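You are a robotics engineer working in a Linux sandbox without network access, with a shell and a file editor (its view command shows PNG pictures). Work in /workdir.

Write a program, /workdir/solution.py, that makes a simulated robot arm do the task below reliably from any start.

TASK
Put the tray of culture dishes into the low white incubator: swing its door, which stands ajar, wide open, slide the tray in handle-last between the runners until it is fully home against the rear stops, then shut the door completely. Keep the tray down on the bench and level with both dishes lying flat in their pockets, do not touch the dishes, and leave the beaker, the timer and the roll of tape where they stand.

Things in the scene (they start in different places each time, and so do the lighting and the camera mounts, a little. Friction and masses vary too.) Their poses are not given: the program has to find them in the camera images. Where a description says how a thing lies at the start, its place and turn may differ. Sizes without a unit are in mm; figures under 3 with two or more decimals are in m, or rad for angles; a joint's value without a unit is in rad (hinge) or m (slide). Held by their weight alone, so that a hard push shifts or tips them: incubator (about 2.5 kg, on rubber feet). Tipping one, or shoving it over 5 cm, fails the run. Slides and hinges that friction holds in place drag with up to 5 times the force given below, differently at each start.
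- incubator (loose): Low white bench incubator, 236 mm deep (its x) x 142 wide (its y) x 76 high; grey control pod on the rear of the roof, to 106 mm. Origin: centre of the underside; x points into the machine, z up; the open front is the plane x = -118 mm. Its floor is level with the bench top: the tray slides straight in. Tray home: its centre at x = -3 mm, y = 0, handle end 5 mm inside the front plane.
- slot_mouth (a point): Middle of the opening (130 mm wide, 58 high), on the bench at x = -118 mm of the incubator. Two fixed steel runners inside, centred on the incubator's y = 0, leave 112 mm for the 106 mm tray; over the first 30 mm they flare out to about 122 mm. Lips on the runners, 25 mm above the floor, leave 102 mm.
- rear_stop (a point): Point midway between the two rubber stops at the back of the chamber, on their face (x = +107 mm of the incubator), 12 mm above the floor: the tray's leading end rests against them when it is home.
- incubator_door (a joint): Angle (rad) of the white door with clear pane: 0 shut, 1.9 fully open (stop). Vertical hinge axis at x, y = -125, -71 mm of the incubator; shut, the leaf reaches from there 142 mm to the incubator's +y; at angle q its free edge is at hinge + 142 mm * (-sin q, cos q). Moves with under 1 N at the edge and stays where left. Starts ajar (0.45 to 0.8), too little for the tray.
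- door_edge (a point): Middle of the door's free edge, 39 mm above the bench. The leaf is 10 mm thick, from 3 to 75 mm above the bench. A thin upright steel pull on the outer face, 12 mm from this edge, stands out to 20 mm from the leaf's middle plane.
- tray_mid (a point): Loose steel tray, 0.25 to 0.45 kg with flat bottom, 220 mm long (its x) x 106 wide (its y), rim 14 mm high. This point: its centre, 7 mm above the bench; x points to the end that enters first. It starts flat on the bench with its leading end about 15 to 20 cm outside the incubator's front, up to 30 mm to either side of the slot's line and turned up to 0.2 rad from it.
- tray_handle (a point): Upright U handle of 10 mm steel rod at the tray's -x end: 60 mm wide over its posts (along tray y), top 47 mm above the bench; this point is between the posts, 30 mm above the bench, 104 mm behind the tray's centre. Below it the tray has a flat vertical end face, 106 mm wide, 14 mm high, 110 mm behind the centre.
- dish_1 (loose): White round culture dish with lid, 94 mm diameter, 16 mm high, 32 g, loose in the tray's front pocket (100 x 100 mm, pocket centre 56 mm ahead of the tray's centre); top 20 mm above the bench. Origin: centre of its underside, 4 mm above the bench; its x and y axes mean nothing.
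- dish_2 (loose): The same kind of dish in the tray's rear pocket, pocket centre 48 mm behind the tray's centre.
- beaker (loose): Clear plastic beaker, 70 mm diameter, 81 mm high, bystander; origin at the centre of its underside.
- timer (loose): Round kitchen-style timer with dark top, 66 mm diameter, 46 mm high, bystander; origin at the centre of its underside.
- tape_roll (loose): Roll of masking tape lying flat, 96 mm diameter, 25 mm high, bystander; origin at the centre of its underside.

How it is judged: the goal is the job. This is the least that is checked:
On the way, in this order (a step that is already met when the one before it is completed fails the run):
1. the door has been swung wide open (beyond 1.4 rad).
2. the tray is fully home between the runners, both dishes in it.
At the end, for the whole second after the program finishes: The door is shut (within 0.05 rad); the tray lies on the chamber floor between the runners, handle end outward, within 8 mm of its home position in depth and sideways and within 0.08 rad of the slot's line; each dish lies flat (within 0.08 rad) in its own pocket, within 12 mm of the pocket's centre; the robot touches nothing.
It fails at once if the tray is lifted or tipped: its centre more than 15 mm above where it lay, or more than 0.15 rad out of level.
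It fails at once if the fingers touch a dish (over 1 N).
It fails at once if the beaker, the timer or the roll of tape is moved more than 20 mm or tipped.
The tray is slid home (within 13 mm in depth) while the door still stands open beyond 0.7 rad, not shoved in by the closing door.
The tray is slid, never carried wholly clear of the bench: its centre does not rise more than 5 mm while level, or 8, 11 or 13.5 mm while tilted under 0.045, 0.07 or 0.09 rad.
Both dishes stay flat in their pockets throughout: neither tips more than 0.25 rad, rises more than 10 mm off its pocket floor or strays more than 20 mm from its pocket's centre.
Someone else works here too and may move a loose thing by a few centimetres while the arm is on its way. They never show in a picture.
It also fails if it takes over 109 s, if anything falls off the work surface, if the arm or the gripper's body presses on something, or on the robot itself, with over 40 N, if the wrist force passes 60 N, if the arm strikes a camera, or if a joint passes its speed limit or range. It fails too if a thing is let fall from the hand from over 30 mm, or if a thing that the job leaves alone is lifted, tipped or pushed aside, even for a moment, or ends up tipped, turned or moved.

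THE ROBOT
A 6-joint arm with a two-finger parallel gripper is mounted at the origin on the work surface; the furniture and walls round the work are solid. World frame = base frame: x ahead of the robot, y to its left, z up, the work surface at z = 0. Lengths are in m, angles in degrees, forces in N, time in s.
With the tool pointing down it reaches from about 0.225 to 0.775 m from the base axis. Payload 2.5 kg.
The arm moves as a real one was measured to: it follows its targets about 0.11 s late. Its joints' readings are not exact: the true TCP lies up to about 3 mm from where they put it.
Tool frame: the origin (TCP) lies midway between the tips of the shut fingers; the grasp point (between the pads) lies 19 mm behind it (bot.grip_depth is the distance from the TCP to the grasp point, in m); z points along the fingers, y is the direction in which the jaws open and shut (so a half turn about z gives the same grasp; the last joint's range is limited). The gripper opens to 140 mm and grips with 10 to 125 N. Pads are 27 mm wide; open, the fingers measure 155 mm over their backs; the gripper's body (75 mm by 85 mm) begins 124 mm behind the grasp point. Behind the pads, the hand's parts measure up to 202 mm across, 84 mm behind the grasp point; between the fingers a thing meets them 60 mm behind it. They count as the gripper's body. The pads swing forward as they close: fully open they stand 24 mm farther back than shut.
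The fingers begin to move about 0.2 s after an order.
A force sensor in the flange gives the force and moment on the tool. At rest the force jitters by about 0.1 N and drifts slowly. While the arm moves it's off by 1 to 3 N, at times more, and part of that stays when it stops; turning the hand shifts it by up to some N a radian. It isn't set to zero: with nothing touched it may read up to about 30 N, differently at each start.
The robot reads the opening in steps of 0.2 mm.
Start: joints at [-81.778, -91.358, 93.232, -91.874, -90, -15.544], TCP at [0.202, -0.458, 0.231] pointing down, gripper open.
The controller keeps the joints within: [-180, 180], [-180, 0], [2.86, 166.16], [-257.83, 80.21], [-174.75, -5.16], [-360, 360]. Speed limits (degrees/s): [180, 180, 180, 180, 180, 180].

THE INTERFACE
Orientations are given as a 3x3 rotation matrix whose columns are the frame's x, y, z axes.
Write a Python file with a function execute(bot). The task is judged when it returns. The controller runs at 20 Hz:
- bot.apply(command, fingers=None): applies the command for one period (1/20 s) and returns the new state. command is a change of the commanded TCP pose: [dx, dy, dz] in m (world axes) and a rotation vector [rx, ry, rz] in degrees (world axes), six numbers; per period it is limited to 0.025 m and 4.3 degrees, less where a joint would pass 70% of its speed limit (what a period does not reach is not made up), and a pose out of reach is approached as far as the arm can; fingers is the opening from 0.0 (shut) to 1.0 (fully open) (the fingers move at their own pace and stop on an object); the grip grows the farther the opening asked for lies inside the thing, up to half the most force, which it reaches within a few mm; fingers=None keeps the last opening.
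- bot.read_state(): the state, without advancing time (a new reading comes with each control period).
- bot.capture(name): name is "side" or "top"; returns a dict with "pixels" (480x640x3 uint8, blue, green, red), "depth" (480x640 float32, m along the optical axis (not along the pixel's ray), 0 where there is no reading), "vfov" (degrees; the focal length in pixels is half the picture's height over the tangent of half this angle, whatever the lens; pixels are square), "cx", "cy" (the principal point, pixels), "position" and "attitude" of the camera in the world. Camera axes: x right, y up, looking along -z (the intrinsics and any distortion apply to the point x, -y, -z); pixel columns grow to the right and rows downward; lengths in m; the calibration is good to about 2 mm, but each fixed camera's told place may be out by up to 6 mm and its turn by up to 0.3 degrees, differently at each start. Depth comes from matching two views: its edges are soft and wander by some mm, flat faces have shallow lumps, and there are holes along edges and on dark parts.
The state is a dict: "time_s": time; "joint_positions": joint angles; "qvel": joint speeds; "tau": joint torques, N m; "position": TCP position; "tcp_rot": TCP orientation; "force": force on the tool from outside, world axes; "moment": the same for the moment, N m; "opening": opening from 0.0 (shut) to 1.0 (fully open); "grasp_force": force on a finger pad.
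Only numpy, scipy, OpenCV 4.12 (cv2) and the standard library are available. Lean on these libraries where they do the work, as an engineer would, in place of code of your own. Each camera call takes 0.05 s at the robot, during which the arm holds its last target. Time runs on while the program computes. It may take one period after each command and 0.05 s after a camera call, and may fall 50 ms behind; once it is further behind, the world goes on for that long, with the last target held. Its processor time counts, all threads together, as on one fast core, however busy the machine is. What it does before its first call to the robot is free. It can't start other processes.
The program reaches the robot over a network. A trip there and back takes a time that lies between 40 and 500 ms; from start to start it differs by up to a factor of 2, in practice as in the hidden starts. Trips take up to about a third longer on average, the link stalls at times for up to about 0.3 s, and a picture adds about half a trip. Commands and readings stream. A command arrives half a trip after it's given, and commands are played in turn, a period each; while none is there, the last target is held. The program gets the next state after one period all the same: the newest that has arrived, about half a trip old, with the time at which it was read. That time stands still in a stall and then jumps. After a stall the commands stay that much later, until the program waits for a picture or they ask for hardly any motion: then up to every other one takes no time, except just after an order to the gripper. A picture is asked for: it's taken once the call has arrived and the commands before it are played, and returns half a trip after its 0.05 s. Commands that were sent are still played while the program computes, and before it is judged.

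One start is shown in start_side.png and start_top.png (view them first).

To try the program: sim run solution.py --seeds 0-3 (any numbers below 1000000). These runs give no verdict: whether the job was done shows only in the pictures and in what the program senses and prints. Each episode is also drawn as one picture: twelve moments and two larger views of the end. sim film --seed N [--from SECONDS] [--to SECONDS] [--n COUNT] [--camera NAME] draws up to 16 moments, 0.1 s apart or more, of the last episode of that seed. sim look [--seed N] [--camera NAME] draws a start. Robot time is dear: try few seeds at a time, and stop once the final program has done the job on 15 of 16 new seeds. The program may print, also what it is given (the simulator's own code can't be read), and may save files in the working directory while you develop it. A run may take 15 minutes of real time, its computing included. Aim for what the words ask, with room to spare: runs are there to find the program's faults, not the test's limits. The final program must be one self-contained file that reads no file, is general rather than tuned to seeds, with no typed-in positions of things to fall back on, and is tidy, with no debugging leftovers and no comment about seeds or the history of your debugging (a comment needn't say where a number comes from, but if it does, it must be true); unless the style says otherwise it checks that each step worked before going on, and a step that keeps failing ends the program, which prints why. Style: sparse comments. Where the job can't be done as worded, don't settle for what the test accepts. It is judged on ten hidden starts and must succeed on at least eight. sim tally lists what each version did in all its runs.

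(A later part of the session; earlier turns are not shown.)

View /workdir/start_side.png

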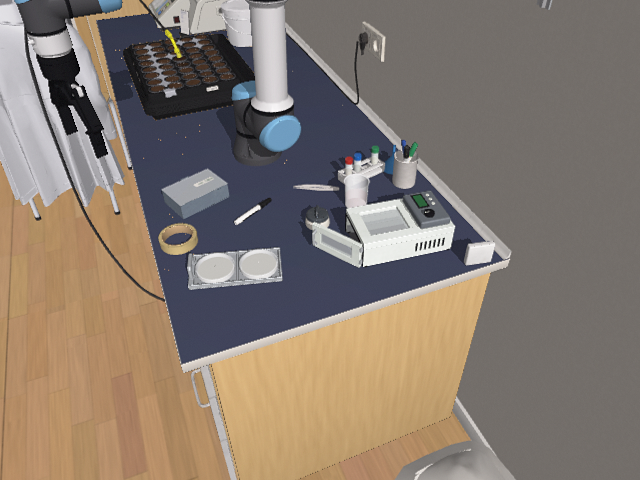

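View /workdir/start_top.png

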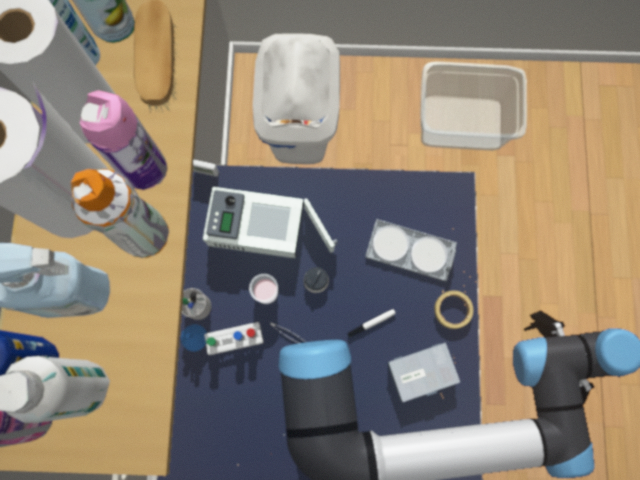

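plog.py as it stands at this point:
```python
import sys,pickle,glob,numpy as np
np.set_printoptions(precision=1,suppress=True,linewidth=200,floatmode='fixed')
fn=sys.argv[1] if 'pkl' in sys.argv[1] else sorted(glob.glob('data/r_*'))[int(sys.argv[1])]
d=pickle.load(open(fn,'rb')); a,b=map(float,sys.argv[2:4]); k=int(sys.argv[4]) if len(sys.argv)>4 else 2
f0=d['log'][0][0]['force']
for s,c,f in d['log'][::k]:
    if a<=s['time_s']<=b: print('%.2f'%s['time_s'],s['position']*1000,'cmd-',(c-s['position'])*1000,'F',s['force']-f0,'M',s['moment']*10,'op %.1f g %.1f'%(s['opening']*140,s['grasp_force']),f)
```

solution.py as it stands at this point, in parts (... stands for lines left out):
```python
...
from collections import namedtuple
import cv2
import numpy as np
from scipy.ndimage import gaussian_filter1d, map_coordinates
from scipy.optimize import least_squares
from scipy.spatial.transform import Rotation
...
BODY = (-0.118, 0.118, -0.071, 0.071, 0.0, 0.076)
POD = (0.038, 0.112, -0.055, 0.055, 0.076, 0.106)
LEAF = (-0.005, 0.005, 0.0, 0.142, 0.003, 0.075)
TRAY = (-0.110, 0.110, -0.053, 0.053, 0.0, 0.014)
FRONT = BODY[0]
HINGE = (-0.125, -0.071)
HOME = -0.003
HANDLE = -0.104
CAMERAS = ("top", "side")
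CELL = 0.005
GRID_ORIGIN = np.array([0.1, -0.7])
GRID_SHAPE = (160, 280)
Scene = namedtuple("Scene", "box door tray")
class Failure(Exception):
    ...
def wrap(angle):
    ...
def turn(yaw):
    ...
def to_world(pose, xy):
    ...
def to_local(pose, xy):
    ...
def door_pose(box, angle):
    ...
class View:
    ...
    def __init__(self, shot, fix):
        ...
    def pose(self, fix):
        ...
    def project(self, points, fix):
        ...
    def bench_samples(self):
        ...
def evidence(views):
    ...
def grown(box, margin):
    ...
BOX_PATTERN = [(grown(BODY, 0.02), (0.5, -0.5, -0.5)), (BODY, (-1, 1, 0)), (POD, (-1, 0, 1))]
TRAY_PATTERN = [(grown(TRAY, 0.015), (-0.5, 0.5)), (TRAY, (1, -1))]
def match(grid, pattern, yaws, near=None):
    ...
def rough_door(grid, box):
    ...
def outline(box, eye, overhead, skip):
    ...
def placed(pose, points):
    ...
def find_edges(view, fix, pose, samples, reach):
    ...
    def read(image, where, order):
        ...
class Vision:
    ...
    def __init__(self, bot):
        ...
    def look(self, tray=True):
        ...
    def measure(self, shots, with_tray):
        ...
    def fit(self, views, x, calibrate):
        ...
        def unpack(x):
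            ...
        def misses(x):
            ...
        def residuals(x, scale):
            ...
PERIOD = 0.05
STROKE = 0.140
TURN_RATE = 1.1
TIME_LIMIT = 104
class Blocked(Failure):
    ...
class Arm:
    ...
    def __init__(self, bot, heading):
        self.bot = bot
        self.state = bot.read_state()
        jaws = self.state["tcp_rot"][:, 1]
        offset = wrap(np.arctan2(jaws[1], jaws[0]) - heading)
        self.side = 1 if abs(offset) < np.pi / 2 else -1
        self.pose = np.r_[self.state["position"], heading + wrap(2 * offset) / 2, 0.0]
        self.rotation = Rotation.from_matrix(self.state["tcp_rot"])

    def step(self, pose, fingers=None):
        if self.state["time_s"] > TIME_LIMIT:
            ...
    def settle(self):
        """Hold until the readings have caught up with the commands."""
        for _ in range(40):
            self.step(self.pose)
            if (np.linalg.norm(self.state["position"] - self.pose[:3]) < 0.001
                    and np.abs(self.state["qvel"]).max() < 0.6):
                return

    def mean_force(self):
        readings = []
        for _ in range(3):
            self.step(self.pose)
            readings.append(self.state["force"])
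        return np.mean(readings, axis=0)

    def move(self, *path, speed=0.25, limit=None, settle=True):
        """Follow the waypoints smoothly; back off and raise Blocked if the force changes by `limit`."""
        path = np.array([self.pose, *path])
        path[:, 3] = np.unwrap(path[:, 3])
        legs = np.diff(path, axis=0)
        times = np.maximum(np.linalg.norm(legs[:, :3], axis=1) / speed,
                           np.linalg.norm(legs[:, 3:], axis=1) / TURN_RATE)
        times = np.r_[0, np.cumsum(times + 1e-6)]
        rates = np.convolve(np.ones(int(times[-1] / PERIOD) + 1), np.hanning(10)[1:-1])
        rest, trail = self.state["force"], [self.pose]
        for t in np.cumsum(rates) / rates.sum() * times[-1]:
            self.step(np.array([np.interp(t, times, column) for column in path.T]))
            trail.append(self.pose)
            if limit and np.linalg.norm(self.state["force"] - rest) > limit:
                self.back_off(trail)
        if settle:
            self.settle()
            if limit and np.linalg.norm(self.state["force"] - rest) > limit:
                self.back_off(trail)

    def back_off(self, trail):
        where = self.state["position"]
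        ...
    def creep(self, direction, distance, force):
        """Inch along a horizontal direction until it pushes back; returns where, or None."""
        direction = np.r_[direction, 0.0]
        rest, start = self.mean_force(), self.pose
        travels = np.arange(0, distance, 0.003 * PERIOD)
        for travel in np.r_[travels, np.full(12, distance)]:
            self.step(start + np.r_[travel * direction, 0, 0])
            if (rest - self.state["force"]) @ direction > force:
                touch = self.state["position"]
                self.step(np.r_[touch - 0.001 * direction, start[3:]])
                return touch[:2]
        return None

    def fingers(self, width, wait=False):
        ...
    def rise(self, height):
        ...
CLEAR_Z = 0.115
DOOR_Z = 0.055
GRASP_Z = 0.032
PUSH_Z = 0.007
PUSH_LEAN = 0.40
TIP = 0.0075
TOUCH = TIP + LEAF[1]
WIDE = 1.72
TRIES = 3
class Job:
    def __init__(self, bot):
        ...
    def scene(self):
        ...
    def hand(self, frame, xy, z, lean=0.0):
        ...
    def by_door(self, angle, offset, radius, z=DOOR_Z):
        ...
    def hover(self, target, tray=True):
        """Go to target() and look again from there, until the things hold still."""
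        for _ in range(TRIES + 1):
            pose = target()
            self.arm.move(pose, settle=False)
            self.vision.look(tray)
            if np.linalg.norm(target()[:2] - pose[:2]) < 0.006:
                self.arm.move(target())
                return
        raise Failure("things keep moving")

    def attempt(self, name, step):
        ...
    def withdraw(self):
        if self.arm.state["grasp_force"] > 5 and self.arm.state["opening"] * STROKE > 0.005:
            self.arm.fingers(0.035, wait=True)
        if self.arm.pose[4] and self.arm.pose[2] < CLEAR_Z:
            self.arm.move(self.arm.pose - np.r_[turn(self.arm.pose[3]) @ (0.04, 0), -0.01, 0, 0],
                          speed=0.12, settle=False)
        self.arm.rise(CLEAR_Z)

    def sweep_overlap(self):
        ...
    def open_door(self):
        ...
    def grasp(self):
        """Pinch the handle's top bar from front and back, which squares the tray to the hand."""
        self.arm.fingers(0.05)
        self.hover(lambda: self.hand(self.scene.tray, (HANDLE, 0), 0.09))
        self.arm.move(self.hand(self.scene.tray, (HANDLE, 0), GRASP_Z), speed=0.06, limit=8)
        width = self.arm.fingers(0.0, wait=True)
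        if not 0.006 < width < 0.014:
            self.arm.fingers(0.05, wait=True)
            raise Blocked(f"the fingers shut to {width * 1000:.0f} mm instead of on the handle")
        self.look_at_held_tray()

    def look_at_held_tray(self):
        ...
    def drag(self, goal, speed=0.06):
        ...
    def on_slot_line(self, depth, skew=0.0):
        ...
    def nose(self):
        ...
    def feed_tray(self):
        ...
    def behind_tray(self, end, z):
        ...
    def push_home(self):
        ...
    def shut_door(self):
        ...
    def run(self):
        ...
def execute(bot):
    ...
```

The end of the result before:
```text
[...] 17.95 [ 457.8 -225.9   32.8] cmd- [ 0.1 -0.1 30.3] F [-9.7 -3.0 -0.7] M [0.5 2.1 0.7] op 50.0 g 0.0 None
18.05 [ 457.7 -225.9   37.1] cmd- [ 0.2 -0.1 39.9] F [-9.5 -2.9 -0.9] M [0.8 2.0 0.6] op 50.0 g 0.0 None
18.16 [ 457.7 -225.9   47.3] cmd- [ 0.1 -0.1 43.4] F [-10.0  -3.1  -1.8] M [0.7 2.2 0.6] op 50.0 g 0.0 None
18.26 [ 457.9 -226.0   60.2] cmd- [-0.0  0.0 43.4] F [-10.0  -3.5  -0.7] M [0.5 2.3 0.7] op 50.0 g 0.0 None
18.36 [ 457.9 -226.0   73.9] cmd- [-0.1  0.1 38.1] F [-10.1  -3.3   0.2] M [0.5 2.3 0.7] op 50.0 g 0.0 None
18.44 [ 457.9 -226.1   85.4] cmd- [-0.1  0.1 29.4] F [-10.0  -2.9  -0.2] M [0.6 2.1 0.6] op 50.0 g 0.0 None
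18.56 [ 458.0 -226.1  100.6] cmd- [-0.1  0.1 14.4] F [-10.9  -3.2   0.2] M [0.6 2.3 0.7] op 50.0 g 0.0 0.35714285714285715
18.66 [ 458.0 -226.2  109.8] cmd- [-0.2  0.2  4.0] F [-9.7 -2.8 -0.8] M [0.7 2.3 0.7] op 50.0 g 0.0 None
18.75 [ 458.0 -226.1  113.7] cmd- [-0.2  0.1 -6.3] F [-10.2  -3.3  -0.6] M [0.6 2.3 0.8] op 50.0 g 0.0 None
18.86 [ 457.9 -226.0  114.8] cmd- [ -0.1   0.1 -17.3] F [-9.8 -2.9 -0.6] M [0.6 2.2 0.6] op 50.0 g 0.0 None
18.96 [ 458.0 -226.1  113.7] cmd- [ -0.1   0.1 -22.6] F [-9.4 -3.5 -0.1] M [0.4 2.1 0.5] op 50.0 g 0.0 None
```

```bash
cd /workdir; python3 - <<'E'
s=open('solution.py').read()
def rep(a,b):
    global s
    assert s.count(a)==1,(a,s.count(a))
    s=s.replace(a,b)
a=s.index('    def mean_force(self):'); b=s.index('    def move(self')
s=s[:a]+'''    def tare(self):
        """The sensor's offset turns with the hand, so it is kept in the tool frame."""
        readings = []
        for _ in range(3):
            self.step(self.pose)
            readings.append(self.state["force"] @ self.state["tcp_rot"])
        self.offset = np.mean(readings, axis=0)

    def force(self):
        return self.state["force"] - self.state["tcp_rot"] @ self.offset

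'''+s[b:]
rep('''        self.rotation = Rotation.from_matrix(self.state["tcp_rot"])
''','''        self.rotation = Rotation.from_matrix(self.state["tcp_rot"])
        self.offset = self.state["force"] @ self.state["tcp_rot"]
        self.drag = np.zeros(3)
''')
rep('if the force changes by `limit`','if the force passes `limit`')
rep('''        rest, trail = self.state["force"], [self.pose]
''','''        trail, forces = [self.pose], []
''')
rep('''            if limit and np.linalg.norm(self.state["force"] - rest) > limit:
                self.back_off(trail)
        if settle:
            self.settle()
            if limit and np.linalg.norm(self.state["force"] - rest) > limit:
''','''            forces.append(self.force())
            if limit and np.linalg.norm(forces[-1]) > limit:
                self.back_off(trail)
        self.drag = np.median(forces[-10:], axis=0)
        if settle:
            self.settle()
            if limit and np.linalg.norm(self.force()) > limit:
''')
rep('''        """Inch along a horizontal direction until it pushes back; returns where, or None."""
        direction = np.r_[direction, 0.0]
        rest, start = self.mean_force(), self.pose
''','''        """Inch on until the last move's drag has grown by `force`; returns where, or None."""
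        direction, start = np.r_[direction, 0.0], self.pose
''')
rep('(rest - self.state["force"]) @ direction','(self.drag - self.force()) @ direction')
rep('''                self.arm.move(target())
                return
''','''                self.arm.move(target())
                return self.arm.tare()
''')
rep('''        width = self.arm.fingers(0.0, wait=True)
        if not 0.006 < width < 0.014:
''','''        for width in np.linspace(0.032, 0.006, 10):
            self.arm.fingers(width)
        width = self.arm.fingers(0.0, wait=True)
        if not 0.003 < width < 0.013:
''')
rep('''self.arm.state["opening"] * STROKE > 0.005''','''self.arm.state["opening"] * STROKE > 0.003''')
open('solution.py','w').write(s)
E
cat solution.py rec_tail.py > dev.py; sim run dev.py --seeds 0
```

```text
seed 0: ran (84.28 s, 1.4 s of it while the program computed)
  peaks (forces smoothed over 0.04 s; joint_speed as a share of its limit): {'wrist_N': 11.53, 'joint_speed': 0.33}
  printed:
    t=1.0 [0.5202 0.265  1.4632] 0.723 [ 0.4683 -0.1225  1.4697] rel [-0.3908  0.01  ] 0.006
    -- open_door t=1.0 bias [0. 0.]
    t=4.6 [0.5202 0.2656 1.4622] 0.727 [ 0.4684 -0.1234  1.4676] rel [-0.3924  0.0093] 0.005
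    t=10.5 [0.52   0.2652 1.4594] 1.740 [ 0.4686 -0.124   1.4663] rel [-0.3925  0.0078] 0.007
    -- feed_tray t=11.3 bias [0. 0.]
    t=14.1 [0.52   0.2652 1.46  ] 1.738 [ 0.4683 -0.1225  1.4712] rel [-0.3911  0.0085] 0.011
    t=18.2 [0.5202 0.2652 1.4577] 1.742 [ 0.469  -0.1217  1.4664] rel [-0.3902  0.0072] 0.009
    t=23.5 [0.5201 0.265  1.4588] 1.736 [0.4928 0.0192 1.4553] rel [-0.2473 -0.0003] -0.003
    -- push_home t=28.9 bias [-0.0001 -0.0013]
    t=30.8 [0.5203 0.2667 1.4534] 1.745 [0.5108 0.1825 1.4588] rel [-0.0847 -0.0004] 0.005
    home miss [ 0.0019 -0.0003]
    -- shut_door t=42.1 bias [-0.0001 -0.0013]
    t=44.9 [0.5199 0.2651 1.4592] 1.741 [0.5108 0.1825 1.4588] rel [-0.0831 -0.0002] -0.000
    door touch [ 0.0033 -0.0005]
    t=57.1 [0.5191 0.2546 1.454 ] -0.102 [0.5108 0.1825 1.4588] rel [-0.0726 -0.0002] 0.005
    door -0.1018306331088899
    shut the door: the door still stands at -0.10 rad
    -- shut_door t=57.1 bias [-0.0001 -0.0013]
    t=58.4 [0.5189 0.2556 1.4589] -0.101 [0.5108 0.1825 1.4588] rel [-0.0735 -0.0001] -0.000
    door touch False
    t=69.9 [0.519  0.2548 1.4593] -0.101 [0.5108 0.1825 1.4588] rel [-0.0728  0.0001] -0.000
    door -0.10131017006458501
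    shut the door: the door still stands at -0.10 rad
    -- shut_door t=69.9 bias [-0.0001 -0.0013]
    t=71.3 [0.519  0.2557 1.4585] -0.101 [0.5108 0.1825 1.4588] rel [-0.0736 -0.0001] 0.000
    door touch False
    t=82.8 [0.519  0.2548 1.4592] -0.103 [0.5108 0.1825 1.4588] rel [-0.0728  0.0001] -0.000
    door -0.10329439246775901
    shut the door: the door still stands at -0.10 rad
    stopped: could not shut the door
    data/r_1799224859202.pkl
seed 0 drawn, picture: /workdir/pics/film_6_0.png
1 run
```

View /workdir/pics/film_6_0.png

```bash
cd /workdir; python3 plog.py -1 16 55.5 5 | cut -c1-130; cat > rview.py <<'E'
import sys,pickle,glob,numpy as np,cv2,solution as S,vtest
fn=sys.argv[1] if 'pkl' in sys.argv[1] else sorted(glob.glob('data/r_*'))[int(sys.argv[1])]
d=pickle.load(open(fn,'rb')); rows=[]
for i in map(int,sys.argv[2:]):
    n,before,after,tray,fix=d['ev'][i]
    vis=S.Vision(None); vis.fixes=fix; vis.scene=before and S.Scene(*before)
    shots=d['shots'][n-2:n]
    try: sc=vis.measure(shots,tray)
    except S.Failure as e: print(e); sc=vis.scene
    print(sc); rows.append(vtest.draw(shots,vis,sc,tray))
cv2.imwrite('pics/m.png',np.vstack(rows))
E
python3 rview.py -1 4 5 6 7 8
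```

View /workdir/pics/m.png

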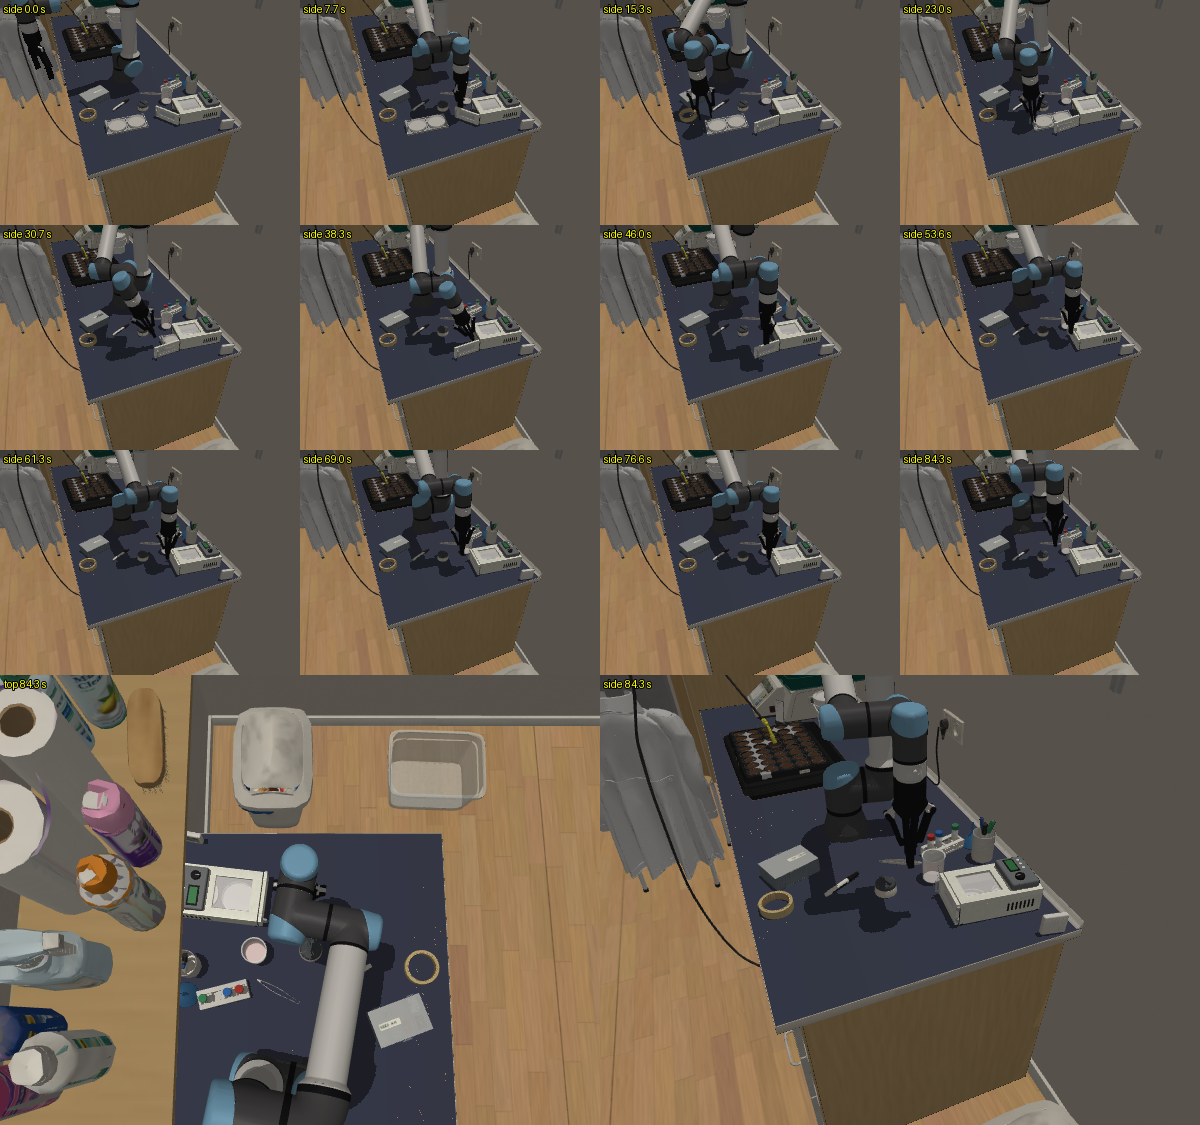

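```text
16.10 [ 458.0 -226.0   37.6] cmd- [ 0.0 -0.0 -5.6] F [-9.4 -2.9 -0.4] M [0.7 2.2 0.7] op 50.0 g 0.0 None
16.36 [ 458.0 -226.0   32.1] cmd- [ 0.0 -0.0 -0.1] F [-10.2  -3.1   0.2] M [0.7 2.3 0.7] op 50.0 g 0.0 None
16.61 [ 458.0 -226.0   32.0] cmd- [-0.0 -0.0 -0.0] F [-10.0  -3.0  -0.3] M [0.7 2.3 0.7] op 50.0 g 0.0 0.146031746031746
16.87 [ 458.0 -226.0   32.0] cmd- [-0.0  0.0 -0.0] F [-10.1  -3.0  -0.2] M [0.6 2.2 0.6] op 30.5 g 0.0 0.04285714285714285
17.12 [ 458.0 -226.0   32.0] cmd- [ 0.0  0.0 -0.0] F [-10.1  -3.2   0.1] M [0.6 2.3 0.6] op 14.9 g 0.0 None
17.35 [ 458.2 -226.2   32.3] cmd- [-0.1  0.2 -0.3] F [-10.9  -3.0   3.8] M [1.6 5.4 1.8] op 5.8 g 62.4 None
18.38 [ 458.1 -226.2   32.3] cmd- [-0.1  0.2 -0.3] F [-11.3  -2.8   4.0] M [1.6 5.3 1.8] op 5.8 g 62.4 None
18.64 [ 458.1 -226.2   32.3] cmd- [-0.1  0.3 -0.3] F [-11.5  -3.0   4.0] M [1.1 5.6 2.0] op 5.8 g 62.4 None
18.88 [ 458.1 -226.1   32.3] cmd- [-0.1  0.2 -0.3] F [-10.2  -3.0   4.0] M [1.1 5.4 1.9] op 5.8 g 62.4 None
19.14 [ 458.1 -226.1   32.3] cmd- [ 0.1  1.4 -0.3] F [-10.4  -3.3   3.6] M [1.0 5.3 1.9] op 5.8 g 62.4 None
19.38 [ 458.3 -225.5   32.3] cmd- [ 2.3 12.4 -0.3] F [-10.4  -4.9   2.3] M [-4.9  4.3  1.1] op 5.8 g 62.2 None
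19.63 [ 460.2 -216.1   32.3] cmd- [ 3.2 17.1 -0.3] F [-9.9 -3.9  2.8] M [-4.6  3.3  0.8] op 5.8 g 62.2 None
19.88 [ 463.0 -202.4   32.3] cmd- [ 3.3 17.7 -0.3] F [-10.3  -4.6   2.2] M [-4.5  3.2  0.9] op 5.8 g 62.2 None
20.14 [ 466.0 -187.8   32.3] cmd- [ 3.2 17.3 -0.3] F [-10.0  -4.9   2.4] M [-4.4  3.1  0.8] op 5.8 g 62.2 None
20.38 [ 468.7 -174.5   32.3] cmd- [ 3.2 16.9 -0.3] F [-9.7 -5.3  2.4] M [-4.8  3.2  0.8] op 5.8 g 62.2 None
20.64 [ 471.5 -160.5   32.3] cmd- [ 0.9  5.5 -0.3] F [-9.3 -5.1  1.8] M [-4.2  2.8  0.6] op 5.8 g 62.2 None
20.88 [ 472.5 -155.5   32.3] cmd- [-0.1  0.5 -0.3] F [-10.2  -5.0   2.9] M [-4.3  3.2  0.8] op 5.8 g 62.2 None
21.14 [ 472.6 -155.3   32.3] cmd- [ 0.4  5.1 -0.3] F [-10.6  -4.9   2.9] M [-4.7  3.3  0.8] op 5.8 g 62.2 None
21.39 [ 472.9 -152.4   32.3] cmd- [ 1.6 16.3 -0.3] F [-10.2  -5.4   3.0] M [-5.4  2.9  0.7] op 5.8 g 62.2 None
21.64 [ 474.4 -139.6   32.3] cmd- [ 1.8 18.0 -0.3] F [-9.9 -4.1  1.7] M [-4.8  2.8  0.5] op 5.8 g 62.2 None
21.89 [ 476.0 -125.2   32.3] cmd- [ 1.8 18.0 -0.3] F [-9.8 -5.5  2.3] M [-4.9  2.8  0.8] op 5.8 g 62.2 None
22.14 [ 477.7 -110.7   32.3] cmd- [ 1.8 18.0 -0.3] F [-9.3 -4.8  2.4] M [-4.8  2.9  0.8] op 5.8 g 62.2 None
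22.39 [479.3 -96.2  32.3] cmd- [ 1.0 10.7 -0.3] F [-10.0  -4.4   2.4] M [-4.4  2.8  0.8] op 5.8 g 62.2 None
22.62 [480.4 -87.0  32.3] cmd- [-0.1  1.6 -0.3] F [-10.2  -4.8   2.5] M [-4.2  2.7  0.6] op 5.8 g 62.2 None
23.66 [480.5 -85.7  32.3] cmd- [-0.1  1.4 -0.3] F [-9.8 -4.9  2.2] M [-4.6  3.0  0.9] op 5.8 g 62.2 None
23.91 [480.6 -85.0  32.3] cmd- [ 1.0 10.7 -0.3] F [-9.6 -5.3  2.2] M [-5.2  2.9  0.8] op 5.8 g 62.2 None
24.06 [481.0 -81.1  32.3] cmd- [ 1.9 19.3 -0.3] F [-9.9 -5.4  1.5] M [-5.4  2.8  0.5] op 5.8 g 62.2 None
24.40 [482.3 -69.8  32.3] cmd- [ 2.0 20.3 -0.3] F [-9.8 -5.5  2.9] M [-4.6  2.7  0.7] op 5.8 g 62.2 None
24.65 [483.2 -62.0  32.3] cmd- [ 2.5 24.9 -0.3] F [-10.8  -4.8   3.2] M [-4.9  2.9  0.8] op 5.8 g 62.2 None
24.91 [484.6 -49.3  32.3] cmd- [ 2.5 24.5 -0.3] F [-10.6  -4.6   2.9] M [-4.8  3.0  0.6] op 5.8 g 62.2 None
25.15 [486.0 -37.3  32.3] cmd- [ 2.5 24.9 -0.3] F [-10.0  -4.9   2.3] M [-4.8  2.9  0.6] op 5.8 g 62.2 None
25.38 [487.3 -25.7  32.3] cmd- [ 2.6 25.7 -0.3] F [-9.7 -5.0  2.6] M [-4.9  2.6  0.4] op 5.8 g 62.2 None
25.66 [488.8 -12.1  32.3] cmd- [ 2.5 24.5 -0.3] F [-9.9 -4.5  2.7] M [-4.8  2.5  0.7] op 5.8 g 62.2 None
25.91 [490.2   0.2  32.3] cmd- [ 2.5 24.5 -0.3] F [-9.9 -4.8  3.0] M [-4.7  2.8  0.6] op 5.8 g 62.3 None
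26.14 [491.5  11.8  32.3] cmd- [ 2.6 25.3 -0.3] F [-9.5 -5.7  1.9] M [-5.2  2.5  0.7] op 5.8 g 62.3 None
26.40 [493.0  24.6  32.3] cmd- [ 2.5 24.9 -0.3] F [-10.5  -5.4   3.1] M [-5.0  3.1  0.7] op 5.8 g 62.3 None
26.65 [494.4  36.9  32.3] cmd- [ 2.5 24.9 -0.3] F [-10.0  -5.0   2.6] M [-4.9  2.7  0.7] op 5.8 g 62.3 None
26.90 [495.8  49.3  32.3] cmd- [ 2.5 24.5 -0.3] F [-10.5  -5.4   2.9] M [-5.1  3.0  0.7] op 5.8 g 62.3 None
27.16 [497.2  62.1  32.3] cmd- [ 1.5 15.8 -0.3] F [-9.8 -5.2  3.2] M [-4.9  2.5  0.5] op 5.8 g 62.3 None
27.40 [498.5  73.4  32.3] cmd- [ 0.2  4.4 -0.3] F [-9.3 -4.6  3.2] M [-4.4  2.3  0.7] op 5.8 g 62.3 None
27.66 [499.0  77.6  32.3] cmd- [-0.3  0.3 -0.3] F [-10.2  -4.5   3.4] M [-4.8  2.9  0.8] op 5.8 g 62.3 None
27.90 [499.0  77.6  32.3] cmd- [-0.3  0.3 -0.3] F [-10.6  -4.8   3.3] M [-4.7  3.0  1.0] op 5.8 g 62.3 None
28.16 [498.7  77.9  32.0] cmd- [-0.0  0.0 -0.0] F [-10.0  -3.0  -0.4] M [0.7 2.2 0.6] op 32.4 g 0.0 None
28.41 [498.7  77.9  32.0] cmd- [-0.0 -0.0  5.3] F [-9.9 -3.0 -0.3] M [0.8 2.2 0.7] op 35.0 g 0.0 None
28.42 [498.7  77.9  32.0] cmd- [-0.0 -0.0 30.6] F [-10.3  -2.7  -0.1] M [0.7 2.1 0.7] op 35.0 g 0.0 None
28.91 [498.5  77.9  37.4] cmd- [ 0.2 -0.0 34.6] F [-9.8 -3.0 -1.1] M [0.7 2.1 0.6] op 35.0 g 0.0 None
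29.15 [498.8  77.9  60.1] cmd- [-0.7 -5.5 11.9] F [-9.4 -3.9 -0.6] M [0.4 2.2 0.6] op 35.0 g 0.0 None
29.41 [498.8  77.9  71.7] cmd- [ -3.5 -32.6   0.3] F [-9.8 -3.3 -0.4] M [0.7 2.0 0.7] op 35.0 g 0.0 None
29.65 [498.1  73.3  71.9] cmd- [ -4.3 -42.9   0.1] F [-9.2 -1.1 -1.2] M [1.7 1.9 0.7] op 4.3 g 0.0 None
31.00 [493.7  30.2  72.0] cmd- [-0.5  0.9  0.0] F [-9.4 -2.8  2.1] M [-8.4  2.6  1.2] op 0.0 g 0.0 None
31.25 [493.3  30.9  72.0] cmd- [-0.7  1.2  0.0] F [-8.6 -2.7  1.3] M [-8.6  2.6  1.2] op 0.0 g 0.0 None
31.50 [492.7  32.0  72.0] cmd- [-0.0  0.0 -0.0] F [-9.2 -2.8  1.8] M [-8.6  2.8  1.2] op 0.0 g 0.0 None
31.74 [492.7  32.1  72.0] cmd- [ 0.0  0.1 -0.5] F [-9.4 -2.9  1.8] M [-8.6  2.8  1.3] op 0.0 g 0.0 None
31.82 [492.7  32.1  72.0] cmd- [  0.3   2.5 -13.0] F [-9.2 -2.9  2.1] M [-8.7  2.8  1.3] op 0.0 g 0.0 None
32.25 [492.8  32.5  69.8] cmd- [  0.5   5.6 -29.4] F [-9.3 -3.0  2.2] M [-8.5  2.7  1.3] op 0.0 g 0.0 None
32.50 [493.1  35.3  55.0] cmd- [  0.6   6.0 -31.5] F [-9.9 -2.4  2.2] M [-8.7  2.9  1.4] op 0.0 g 0.0 None
32.74 [493.5  38.7  37.1] cmd- [  0.3   3.3 -17.1] F [-9.5 -2.1  2.6] M [-8.4  2.8  1.4] op 0.0 g 0.0 None
32.98 [493.7  41.5  22.9] cmd- [ 0.2  1.4 -5.2] F [-9.7 -2.9  2.5] M [-8.6  2.8  1.3] op 0.0 g 0.0 None
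33.24 [493.9  42.2  19.5] cmd- [ 0.3  2.5 -6.5] F [-9.2 -2.9  2.3] M [-8.6  2.8  1.4] op 0.0 g 0.0 None
33.50 [494.1  43.7  15.7] cmd- [ 0.3  2.8 -7.2] F [-9.6 -2.5  2.2] M [-8.5  2.8  1.4] op 0.0 g 0.0 None
33.75 [494.2  45.4  11.1] cmd- [ 0.2  1.6 -4.1] F [-9.4 -3.1  1.6] M [-8.6  2.9  1.4] op 0.0 g 0.0 None
34.00 [494.4  46.8   7.5] cmd- [ 0.1  0.2 -0.5] F [-9.4 -3.8  2.3] M [-8.7  2.8  1.4] op 0.0 g 0.0 None
34.25 [494.4  47.0   7.0] cmd- [ 0.1  0.7 -0.0] F [-9.9 -3.5  2.4] M [-8.6  2.9  1.3] op 0.0 g 0.0 None
34.49 [494.5  47.4   7.0] cmd- [ 0.9  7.4 -0.0] F [-9.5 -3.2  2.4] M [-8.8  2.9  1.4] op 0.0 g 0.0 None
34.74 [495.1  52.9   7.0] cmd- [ 1.2 10.4 -0.0] F [-9.5 -3.0  2.6] M [-8.6  2.7  1.2] op 0.0 g 0.0 None
35.00 [496.2  61.7   7.0] cmd- [ 1.2 10.2 -0.0] F [-9.6 -3.0  1.2] M [-8.5  2.7  1.3] op 0.0 g 0.0 None
35.25 [497.2  70.1   7.0] cmd- [ 1.2 10.3  0.0] F [-10.2  -4.7   2.9] M [-11.5   3.3   1.4] op -0.0 g 0.5 None
35.50 [498.2  78.7   7.0] cmd- [ 1.2 10.3 -0.0] F [-9.9 -4.7  2.6] M [-11.5   3.3   1.4] op -0.0 g 0.5 None
35.75 [499.2  87.3   7.0] cmd- [ 1.2 10.3 -0.0] F [-10.1  -4.5   1.9] M [-11.4   3.3   1.4] op -0.0 g 0.5 None
36.00 [500.3  95.9   7.0] cmd- [ 1.2 10.3 -0.0] F [-9.8 -4.3  3.4] M [-11.2   3.1   1.4] op -0.0 g 0.5 None
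36.25 [501.3 104.4   7.0] cmd- [ 1.2 10.3 -0.0] F [-9.6 -4.1  2.1] M [-11.4   3.1   1.4] op -0.0 g 0.5 None
36.48 [502.2 112.4   7.0] cmd- [ 1.2 10.9 -0.0] F [-9.6 -4.1  1.9] M [-11.4   3.1   1.4] op -0.0 g 0.5 None
36.74 [503.3 121.3   7.0] cmd- [ 1.2 10.6 -0.0] F [-10.2  -4.2   1.5] M [-11.6   3.2   1.4] op -0.0 g 0.5 None
37.00 [504.3 130.2   7.0] cmd- [ 1.1  9.6 -0.0] F [-9.4 -4.3  2.2] M [-11.6   3.2   1.3] op -0.0 g 0.5 None
37.24 [505.2 138.1   7.0] cmd- [ 0.3  3.2 -0.0] F [-10.1  -4.9   2.4] M [-11.2   3.1   1.3] op -0.0 g 0.5 None
37.49 [505.6 141.1   7.0] cmd- [-0.0  0.2 -0.0] F [-9.6 -5.1  2.4] M [-11.4   3.1   1.1] op -0.0 g 0.5 None
37.75 [505.6 141.2   7.0] cmd- [ 0.1  0.9 -0.0] F [-9.3 -5.3  2.5] M [-11.6   3.3   1.3] op -0.0 g 0.6 None
37.99 [505.7 141.8   7.0] cmd- [ 0.1  1.0 -0.0] F [-9.5 -4.5  2.3] M [-11.5   3.0   1.2] op -0.0 g 0.5 None
38.25 [505.8 142.6   7.0] cmd- [ 0.1  1.0 -0.0] F [-9.4 -5.1  2.1] M [-11.7   2.9   1.1] op -0.0 g 0.5 None
38.49 [505.8 143.3   7.0] cmd- [ 0.1  1.0 -0.0] F [-9.1 -4.6  2.4] M [-11.5   2.9   1.2] op -0.0 g 0.5 None
38.74 [505.9 144.0   7.0] cmd- [ 0.1  1.0 -0.0] F [-9.5 -4.3  2.1] M [-11.5   3.0   1.2] op -0.0 g 0.5 None
38.98 [506.0 144.7   7.0] cmd- [ 0.1  1.1 -0.0] F [-9.3 -4.2  2.0] M [-11.4   2.9   1.3] op -0.0 g 0.5 None
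39.25 [506.1 145.5   7.0] cmd- [ 0.1  1.0 -0.0] F [-9.9 -3.8  2.3] M [-11.3   3.2   1.3] op -0.0 g 0.5 None
39.49 [506.2 146.3   7.0] cmd- [ 0.1  1.0 -0.0] F [-9.7 -4.0  2.3] M [-11.3   3.1   1.3] op -0.0 g 0.5 None
39.74 [506.3 147.0   7.0] cmd- [ 0.1  1.0 -0.0] F [-9.5 -3.7  2.6] M [-11.2   3.0   1.3] op -0.0 g 0.5 None
40.00 [506.4 147.7   7.0] cmd- [ 0.1  1.1 -0.0] F [-9.7 -4.6  3.0] M [-13.6   3.8   1.6] op -0.0 g 1.0 None
40.25 [506.6 148.1   7.0] cmd- [-0.1  1.5 -0.0] F [-10.2  -8.5   3.9] M [-22.5   4.3   1.3] op -0.0 g 2.7 None
40.49 [506.9 148.4   7.0] cmd- [-0.4 -2.0  0.2] F [-10.2 -11.4   5.1] M [-31.5   4.5   1.0] op -0.0 g 4.4 None
40.73 [506.6 147.2   7.1] cmd- [ -2.4 -19.9   4.9] F [-10.1  -2.7   2.3] M [-8.3  3.0  1.4] op -0.0 g 0.0 None
40.98 [505.0 134.5  10.2] cmd- [ -3.0 -26.2   6.6] F [-9.5 -3.1  1.2] M [-8.2  2.7  1.3] op -0.0 g 0.0 None
41.24 [502.5 111.3  16.0] cmd- [-0.6 -3.9  4.0] F [-9.4 -3.3  2.1] M [-9.3  3.0  1.3] op -0.0 g 0.0 None
41.49 [501.8 107.5  18.3] cmd- [ 0.1 -0.1 30.2] F [-9.7 -2.4  0.6] M [-8.9  2.8  1.4] op -0.0 g 0.0 None
41.75 [501.9 107.5  41.1] cmd- [ 0.0  0.0 42.4] F [-9.5 -2.6  1.6] M [-8.8  2.8  1.4] op -0.0 g 0.0 None
41.98 [502.0 107.4  73.5] cmd- [-0.1  0.0 38.5] F [-9.6 -3.7  1.1] M [-8.8  2.9  1.3] op -0.0 g 0.0 None
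42.25 [502.1 107.4 107.2] cmd- [ 0.3 -0.2  7.8] F [-8.9 -3.4  2.7] M [-8.3  2.8  1.3] op -0.0 g 0.0 None
42.49 [502.1 107.4 114.9] cmd- [11.6 -6.7  0.1] F [-10.0  -3.3   2.1] M [-8.6  3.3  1.5] op -0.0 g 0.0 None
42.75 [510.4 102.4 115.1] cmd- [ 20.2 -11.6  -0.1] F [-11.1  -4.2   1.8] M [-8.4  2.1  1.4] op -0.0 g 0.0 None
42.99 [526.3  93.2 115.0] cmd- [ 21.1 -12.2   0.0] F [-11.2  -5.4   1.5] M [-7.5 -0.1  1.2] op -0.0 g 0.0 None
43.25 [543.7  83.1 114.9] cmd- [ 20.6 -11.9   0.1] F [-12.0  -8.6   1.0] M [-6.2 -1.4  1.1] op -0.0 g 0.0 None
43.49 [560.1  73.7 114.9] cmd- [ 21.1 -12.2   0.1] F [-11.7 -11.0   0.6] M [-5.0 -1.8  1.0] op -0.0 g 0.0 None
43.73 [575.8  64.6 114.9] cmd- [ 22.2 -12.9   0.1] F [-11.7 -13.0   0.4] M [-3.9 -1.7  1.0] op -0.0 g 0.0 None
43.88 [586.0  58.8 114.9] cmd- [ 25.9 -15.1   0.1] F [ -9.7 -16.0   0.1] M [-3.7 -1.9  1.1] op -0.0 g 0.0 None
45.05 [613.3  42.9 115.0] cmd- [ 0.1 -0.1 -0.0] F [ -7.5 -18.2  -0.4] M [-3.4 -0.6  0.9] op -0.0 g 0.0 None
45.31 [613.3  42.8 115.0] cmd- [ 0.4 -1.0 -0.0] F [ -8.0 -17.8  -0.4] M [-3.3 -0.6  0.9] op 0.0 g 0.0 None
45.56 [613.6  41.9 115.0] cmd- [ 0.1 -0.2  0.0] F [ -7.7 -18.6  -0.4] M [-3.6 -0.7  0.9] op -0.0 g 0.0 None
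45.80 [613.7  41.8 115.0] cmd- [ 0.0 -0.0 -0.4] F [ -8.0 -18.5  -0.4] M [-3.4 -0.6  0.9] op 0.0 g 0.0 None
46.06 [613.7  41.7 114.8] cmd- [-0.0  0.0 -9.8] F [ -7.6 -18.4   0.0] M [-3.5 -0.6  1.0] op -0.0 g 0.0 None
46.29 [613.8  41.8 108.6] cmd- [ -0.0   0.0 -17.9] F [ -7.0 -18.5  -0.7] M [-3.5 -0.8  0.9] op -0.0 g 0.0 None
46.56 [613.7  41.7  93.9] cmd- [ -0.0   0.0 -17.4] F [ -6.5 -18.7  -0.1] M [-3.5 -0.8  1.0] op 0.0 g 0.0 None
46.80 [613.7  41.7  80.0] cmd- [ -0.0   0.0 -17.8] F [ -6.9 -18.1   0.3] M [-3.5 -1.0  0.9] op 0.0 g 0.0 None
47.06 [613.7  41.8  65.3] cmd- [ -0.0   0.0 -10.2] F [ -7.8 -18.0  -0.8] M [-3.5 -0.7  0.9] op -0.0 g 0.0 None
47.29 [613.6  41.8  56.0] cmd- [ 0.1 -0.0 -1.0] F [ -7.6 -18.4  -0.3] M [-3.4 -0.6  0.9] op -0.0 g 0.0 None
47.55 [613.7  41.8  55.0] cmd- [-1.3 -0.1 -0.0] F [ -7.6 -18.3   0.3] M [-3.4 -0.7  0.9] op -0.0 g 0.0 None
47.80 [613.2  41.7  55.0] cmd- [-12.8  -0.8  -0.0] F [ -7.2 -18.5  -0.1] M [-3.5 -1.0  1.0] op 0.0 g 0.0 None
48.06 [603.4  41.1  55.0] cmd- [-17.9  -1.8   0.0] F [ -6.4 -18.6  -0.7] M [-3.6 -1.1  0.9] op 0.0 g 0.0 None
48.30 [589.5  39.8  55.1] cmd- [-18.8  -0.7  -0.1] F [ -5.3 -19.0  -1.8] M [-5.1 -8.7  1.3] op -0.0 g 1.2 None
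48.55 [574.7  38.7  55.0] cmd- [-18.7   2.4  -0.1] F [ -7.5 -19.4  -1.8] M [-10.4  -7.0   1.3] op -0.0 g 1.2 None
48.80 [559.9  40.1  55.1] cmd- [-18.1   5.5  -0.1] F [ -8.7 -18.3  -1.4] M [-12.3  -4.9   1.2] op -0.0 g 1.2 None
49.05 [545.5  43.9  55.1] cmd- [-17.0   8.3  -0.1] F [ -9.5 -18.6  -1.2] M [-13.4  -2.8   1.2] op -0.0 g 1.2 None
49.30 [531.9  49.9  55.1] cmd- [-15.5  10.9  -0.1] F [-10.5 -16.5  -0.1] M [-13.8  -0.7   1.2] op -0.0 g 1.2 None
49.56 [519.1  58.4  55.0] cmd- [-13.2  12.9  -0.1] F [-11.4 -15.4  -0.1] M [-13.6   1.4   1.1] op -0.0 g 1.2 None
49.80 [508.4  68.1  55.0] cmd- [-11.3  15.2  -0.0] F [-12.2 -13.7  -0.4] M [-12.9   3.5   1.2] op -0.0 g 1.2 None
50.06 [498.9  80.2  55.0] cmd- [-8.4 16.4  0.0] F [-12.9 -10.8  -0.6] M [-11.9   5.5   1.2] op -0.0 g 1.2 None
50.30 [491.9  92.8  54.9] cmd- [-6.0 18.0  0.0] F [-12.6 -10.1  -0.8] M [-10.9   7.2   1.1] op -0.0 g 1.2 None
50.55 [486.7 106.8  54.9] cmd- [-2.7 15.9  0.1] F [-13.4  -8.0  -0.8] M [-9.7  9.0  1.2] op -0.0 g 1.2 None
50.73 [484.4 117.1  54.8] cmd- [-0.6  6.9  0.1] F [-12.9  -6.3  -0.1] M [-7.9  9.9  1.1] op -0.0 g 1.2 None
51.06 [483.5 123.6  54.8] cmd- [0.3 0.4 0.1] F [-12.9  -6.4  -0.2] M [-6.9 10.7  1.1] op -0.0 g 1.1 None
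51.30 [483.5 123.7  54.8] cmd- [0.4 0.6 0.2] F [-12.9  -6.1  -0.1] M [-6.8 10.8  1.1] op -0.0 g 1.1 None
51.53 [483.5 123.8  54.8] cmd- [0.4 1.2 0.2] F [-13.0  -6.1  -0.2] M [-6.9 11.0  1.1] op -0.0 g 1.1 None
51.80 [483.6 124.6  54.8] cmd- [0.4 1.2 0.2] F [-12.5  -6.5  -0.2] M [-7.0 10.6  1.0] op -0.0 g 1.1 None
52.03 [483.7 125.3  54.8] cmd- [0.4 1.2 0.2] F [-12.7  -6.5  -0.7] M [-7.0 11.1  1.2] op -0.0 g 1.1 None
52.30 [483.7 126.1  54.8] cmd- [0.5 1.2 0.2] F [-12.9  -6.8  -1.1] M [-6.9 11.1  1.1] op -0.0 g 1.1 None
52.55 [483.8 126.8  54.8] cmd- [0.5 1.2 0.2] F [-12.8  -6.5  -0.9] M [-7.0 11.1  1.2] op -0.0 g 1.1 None
52.81 [483.9 127.6  54.8] cmd- [0.4 1.2 0.2] F [-12.4  -6.5  -1.3] M [-7.0 10.3  1.0] op -0.0 g 1.2 None
53.05 [484.0 128.2  54.8] cmd- [0.5 1.3 0.2] F [-12.7  -6.9  -0.4] M [-8.7 11.9  0.6] op -0.0 g 1.4 None
53.30 [484.0 129.0  54.8] cmd- [0.5 1.3 0.2] F [-13.0  -6.7   0.1] M [-8.6 13.2  0.5] op -0.0 g 1.5 None
53.56 [484.1 129.7  54.8] cmd- [0.5 1.2 0.2] F [-13.5  -6.6   0.2] M [-8.5 14.0  0.6] op -0.0 g 1.5 None
53.80 [484.2 130.5  54.8] cmd- [0.5 1.3 0.2] F [-14.0  -6.5   0.1] M [-8.6 14.3  0.6] op -0.0 g 1.5 None
54.05 [484.2 131.2  54.8] cmd- [0.6 1.3 0.2] F [-13.9  -6.8   0.4] M [-8.4 14.3  0.5] op -0.0 g 1.5 None
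54.30 [484.3 132.0  54.8] cmd- [0.6 1.2 0.2] F [-13.7  -6.4   0.7] M [-8.2 14.4  0.6] op -0.0 g 1.5 None
54.56 [484.4 132.5  54.8] cmd- [0.6 1.4 0.2] F [-14.3  -7.9   1.2] M [-14.3  16.4   0.5] op -0.0 g 2.5 None
54.78 [484.4 132.8  54.8] cmd- [-0.1 -1.2 -0.0] F [-15.4 -11.3   2.1] M [-25.0  19.7   0.1] op -0.0 g 4.2 None
55.06 [484.3 132.1  54.7] cmd- [-0.9 -7.2  0.1] F [-11.1  -3.7  -0.7] M [-0.4  3.5  0.7] op -0.0 g 0.2 None
55.30 [483.7 127.5  54.8] cmd- [ -2.0 -14.8   0.2] F [-9.5 -3.1 -0.5] M [1.1 1.8 0.6] op -0.0 g 0.0 None
Scene(box=array([0.5202, 0.2652, 1.4577]), door=np.float64(1.7420849847638828), tray=array([ 0.469 , -0.1217,  1.4664]))
Scene(box=array([0.5201, 0.265 , 1.4588]), door=np.float64(1.7355650123017137), tray=array([0.4928, 0.0192, 1.4553]))
Scene(box=array([0.5203, 0.2667, 1.4534]), door=np.float64(1.7453210539392092), tray=array([0.5108, 0.1825, 1.4588]))
Scene(box=array([0.5199, 0.2651, 1.4592]), door=np.float64(1.7412272869554182), tray=array([0.5108, 0.1825, 1.4588]))
Scene(box=array([0.5191, 0.2546, 1.454 ]), door=np.float64(-0.1018306331088899), tray=array([0.5108, 0.1825, 1.4588]))
```

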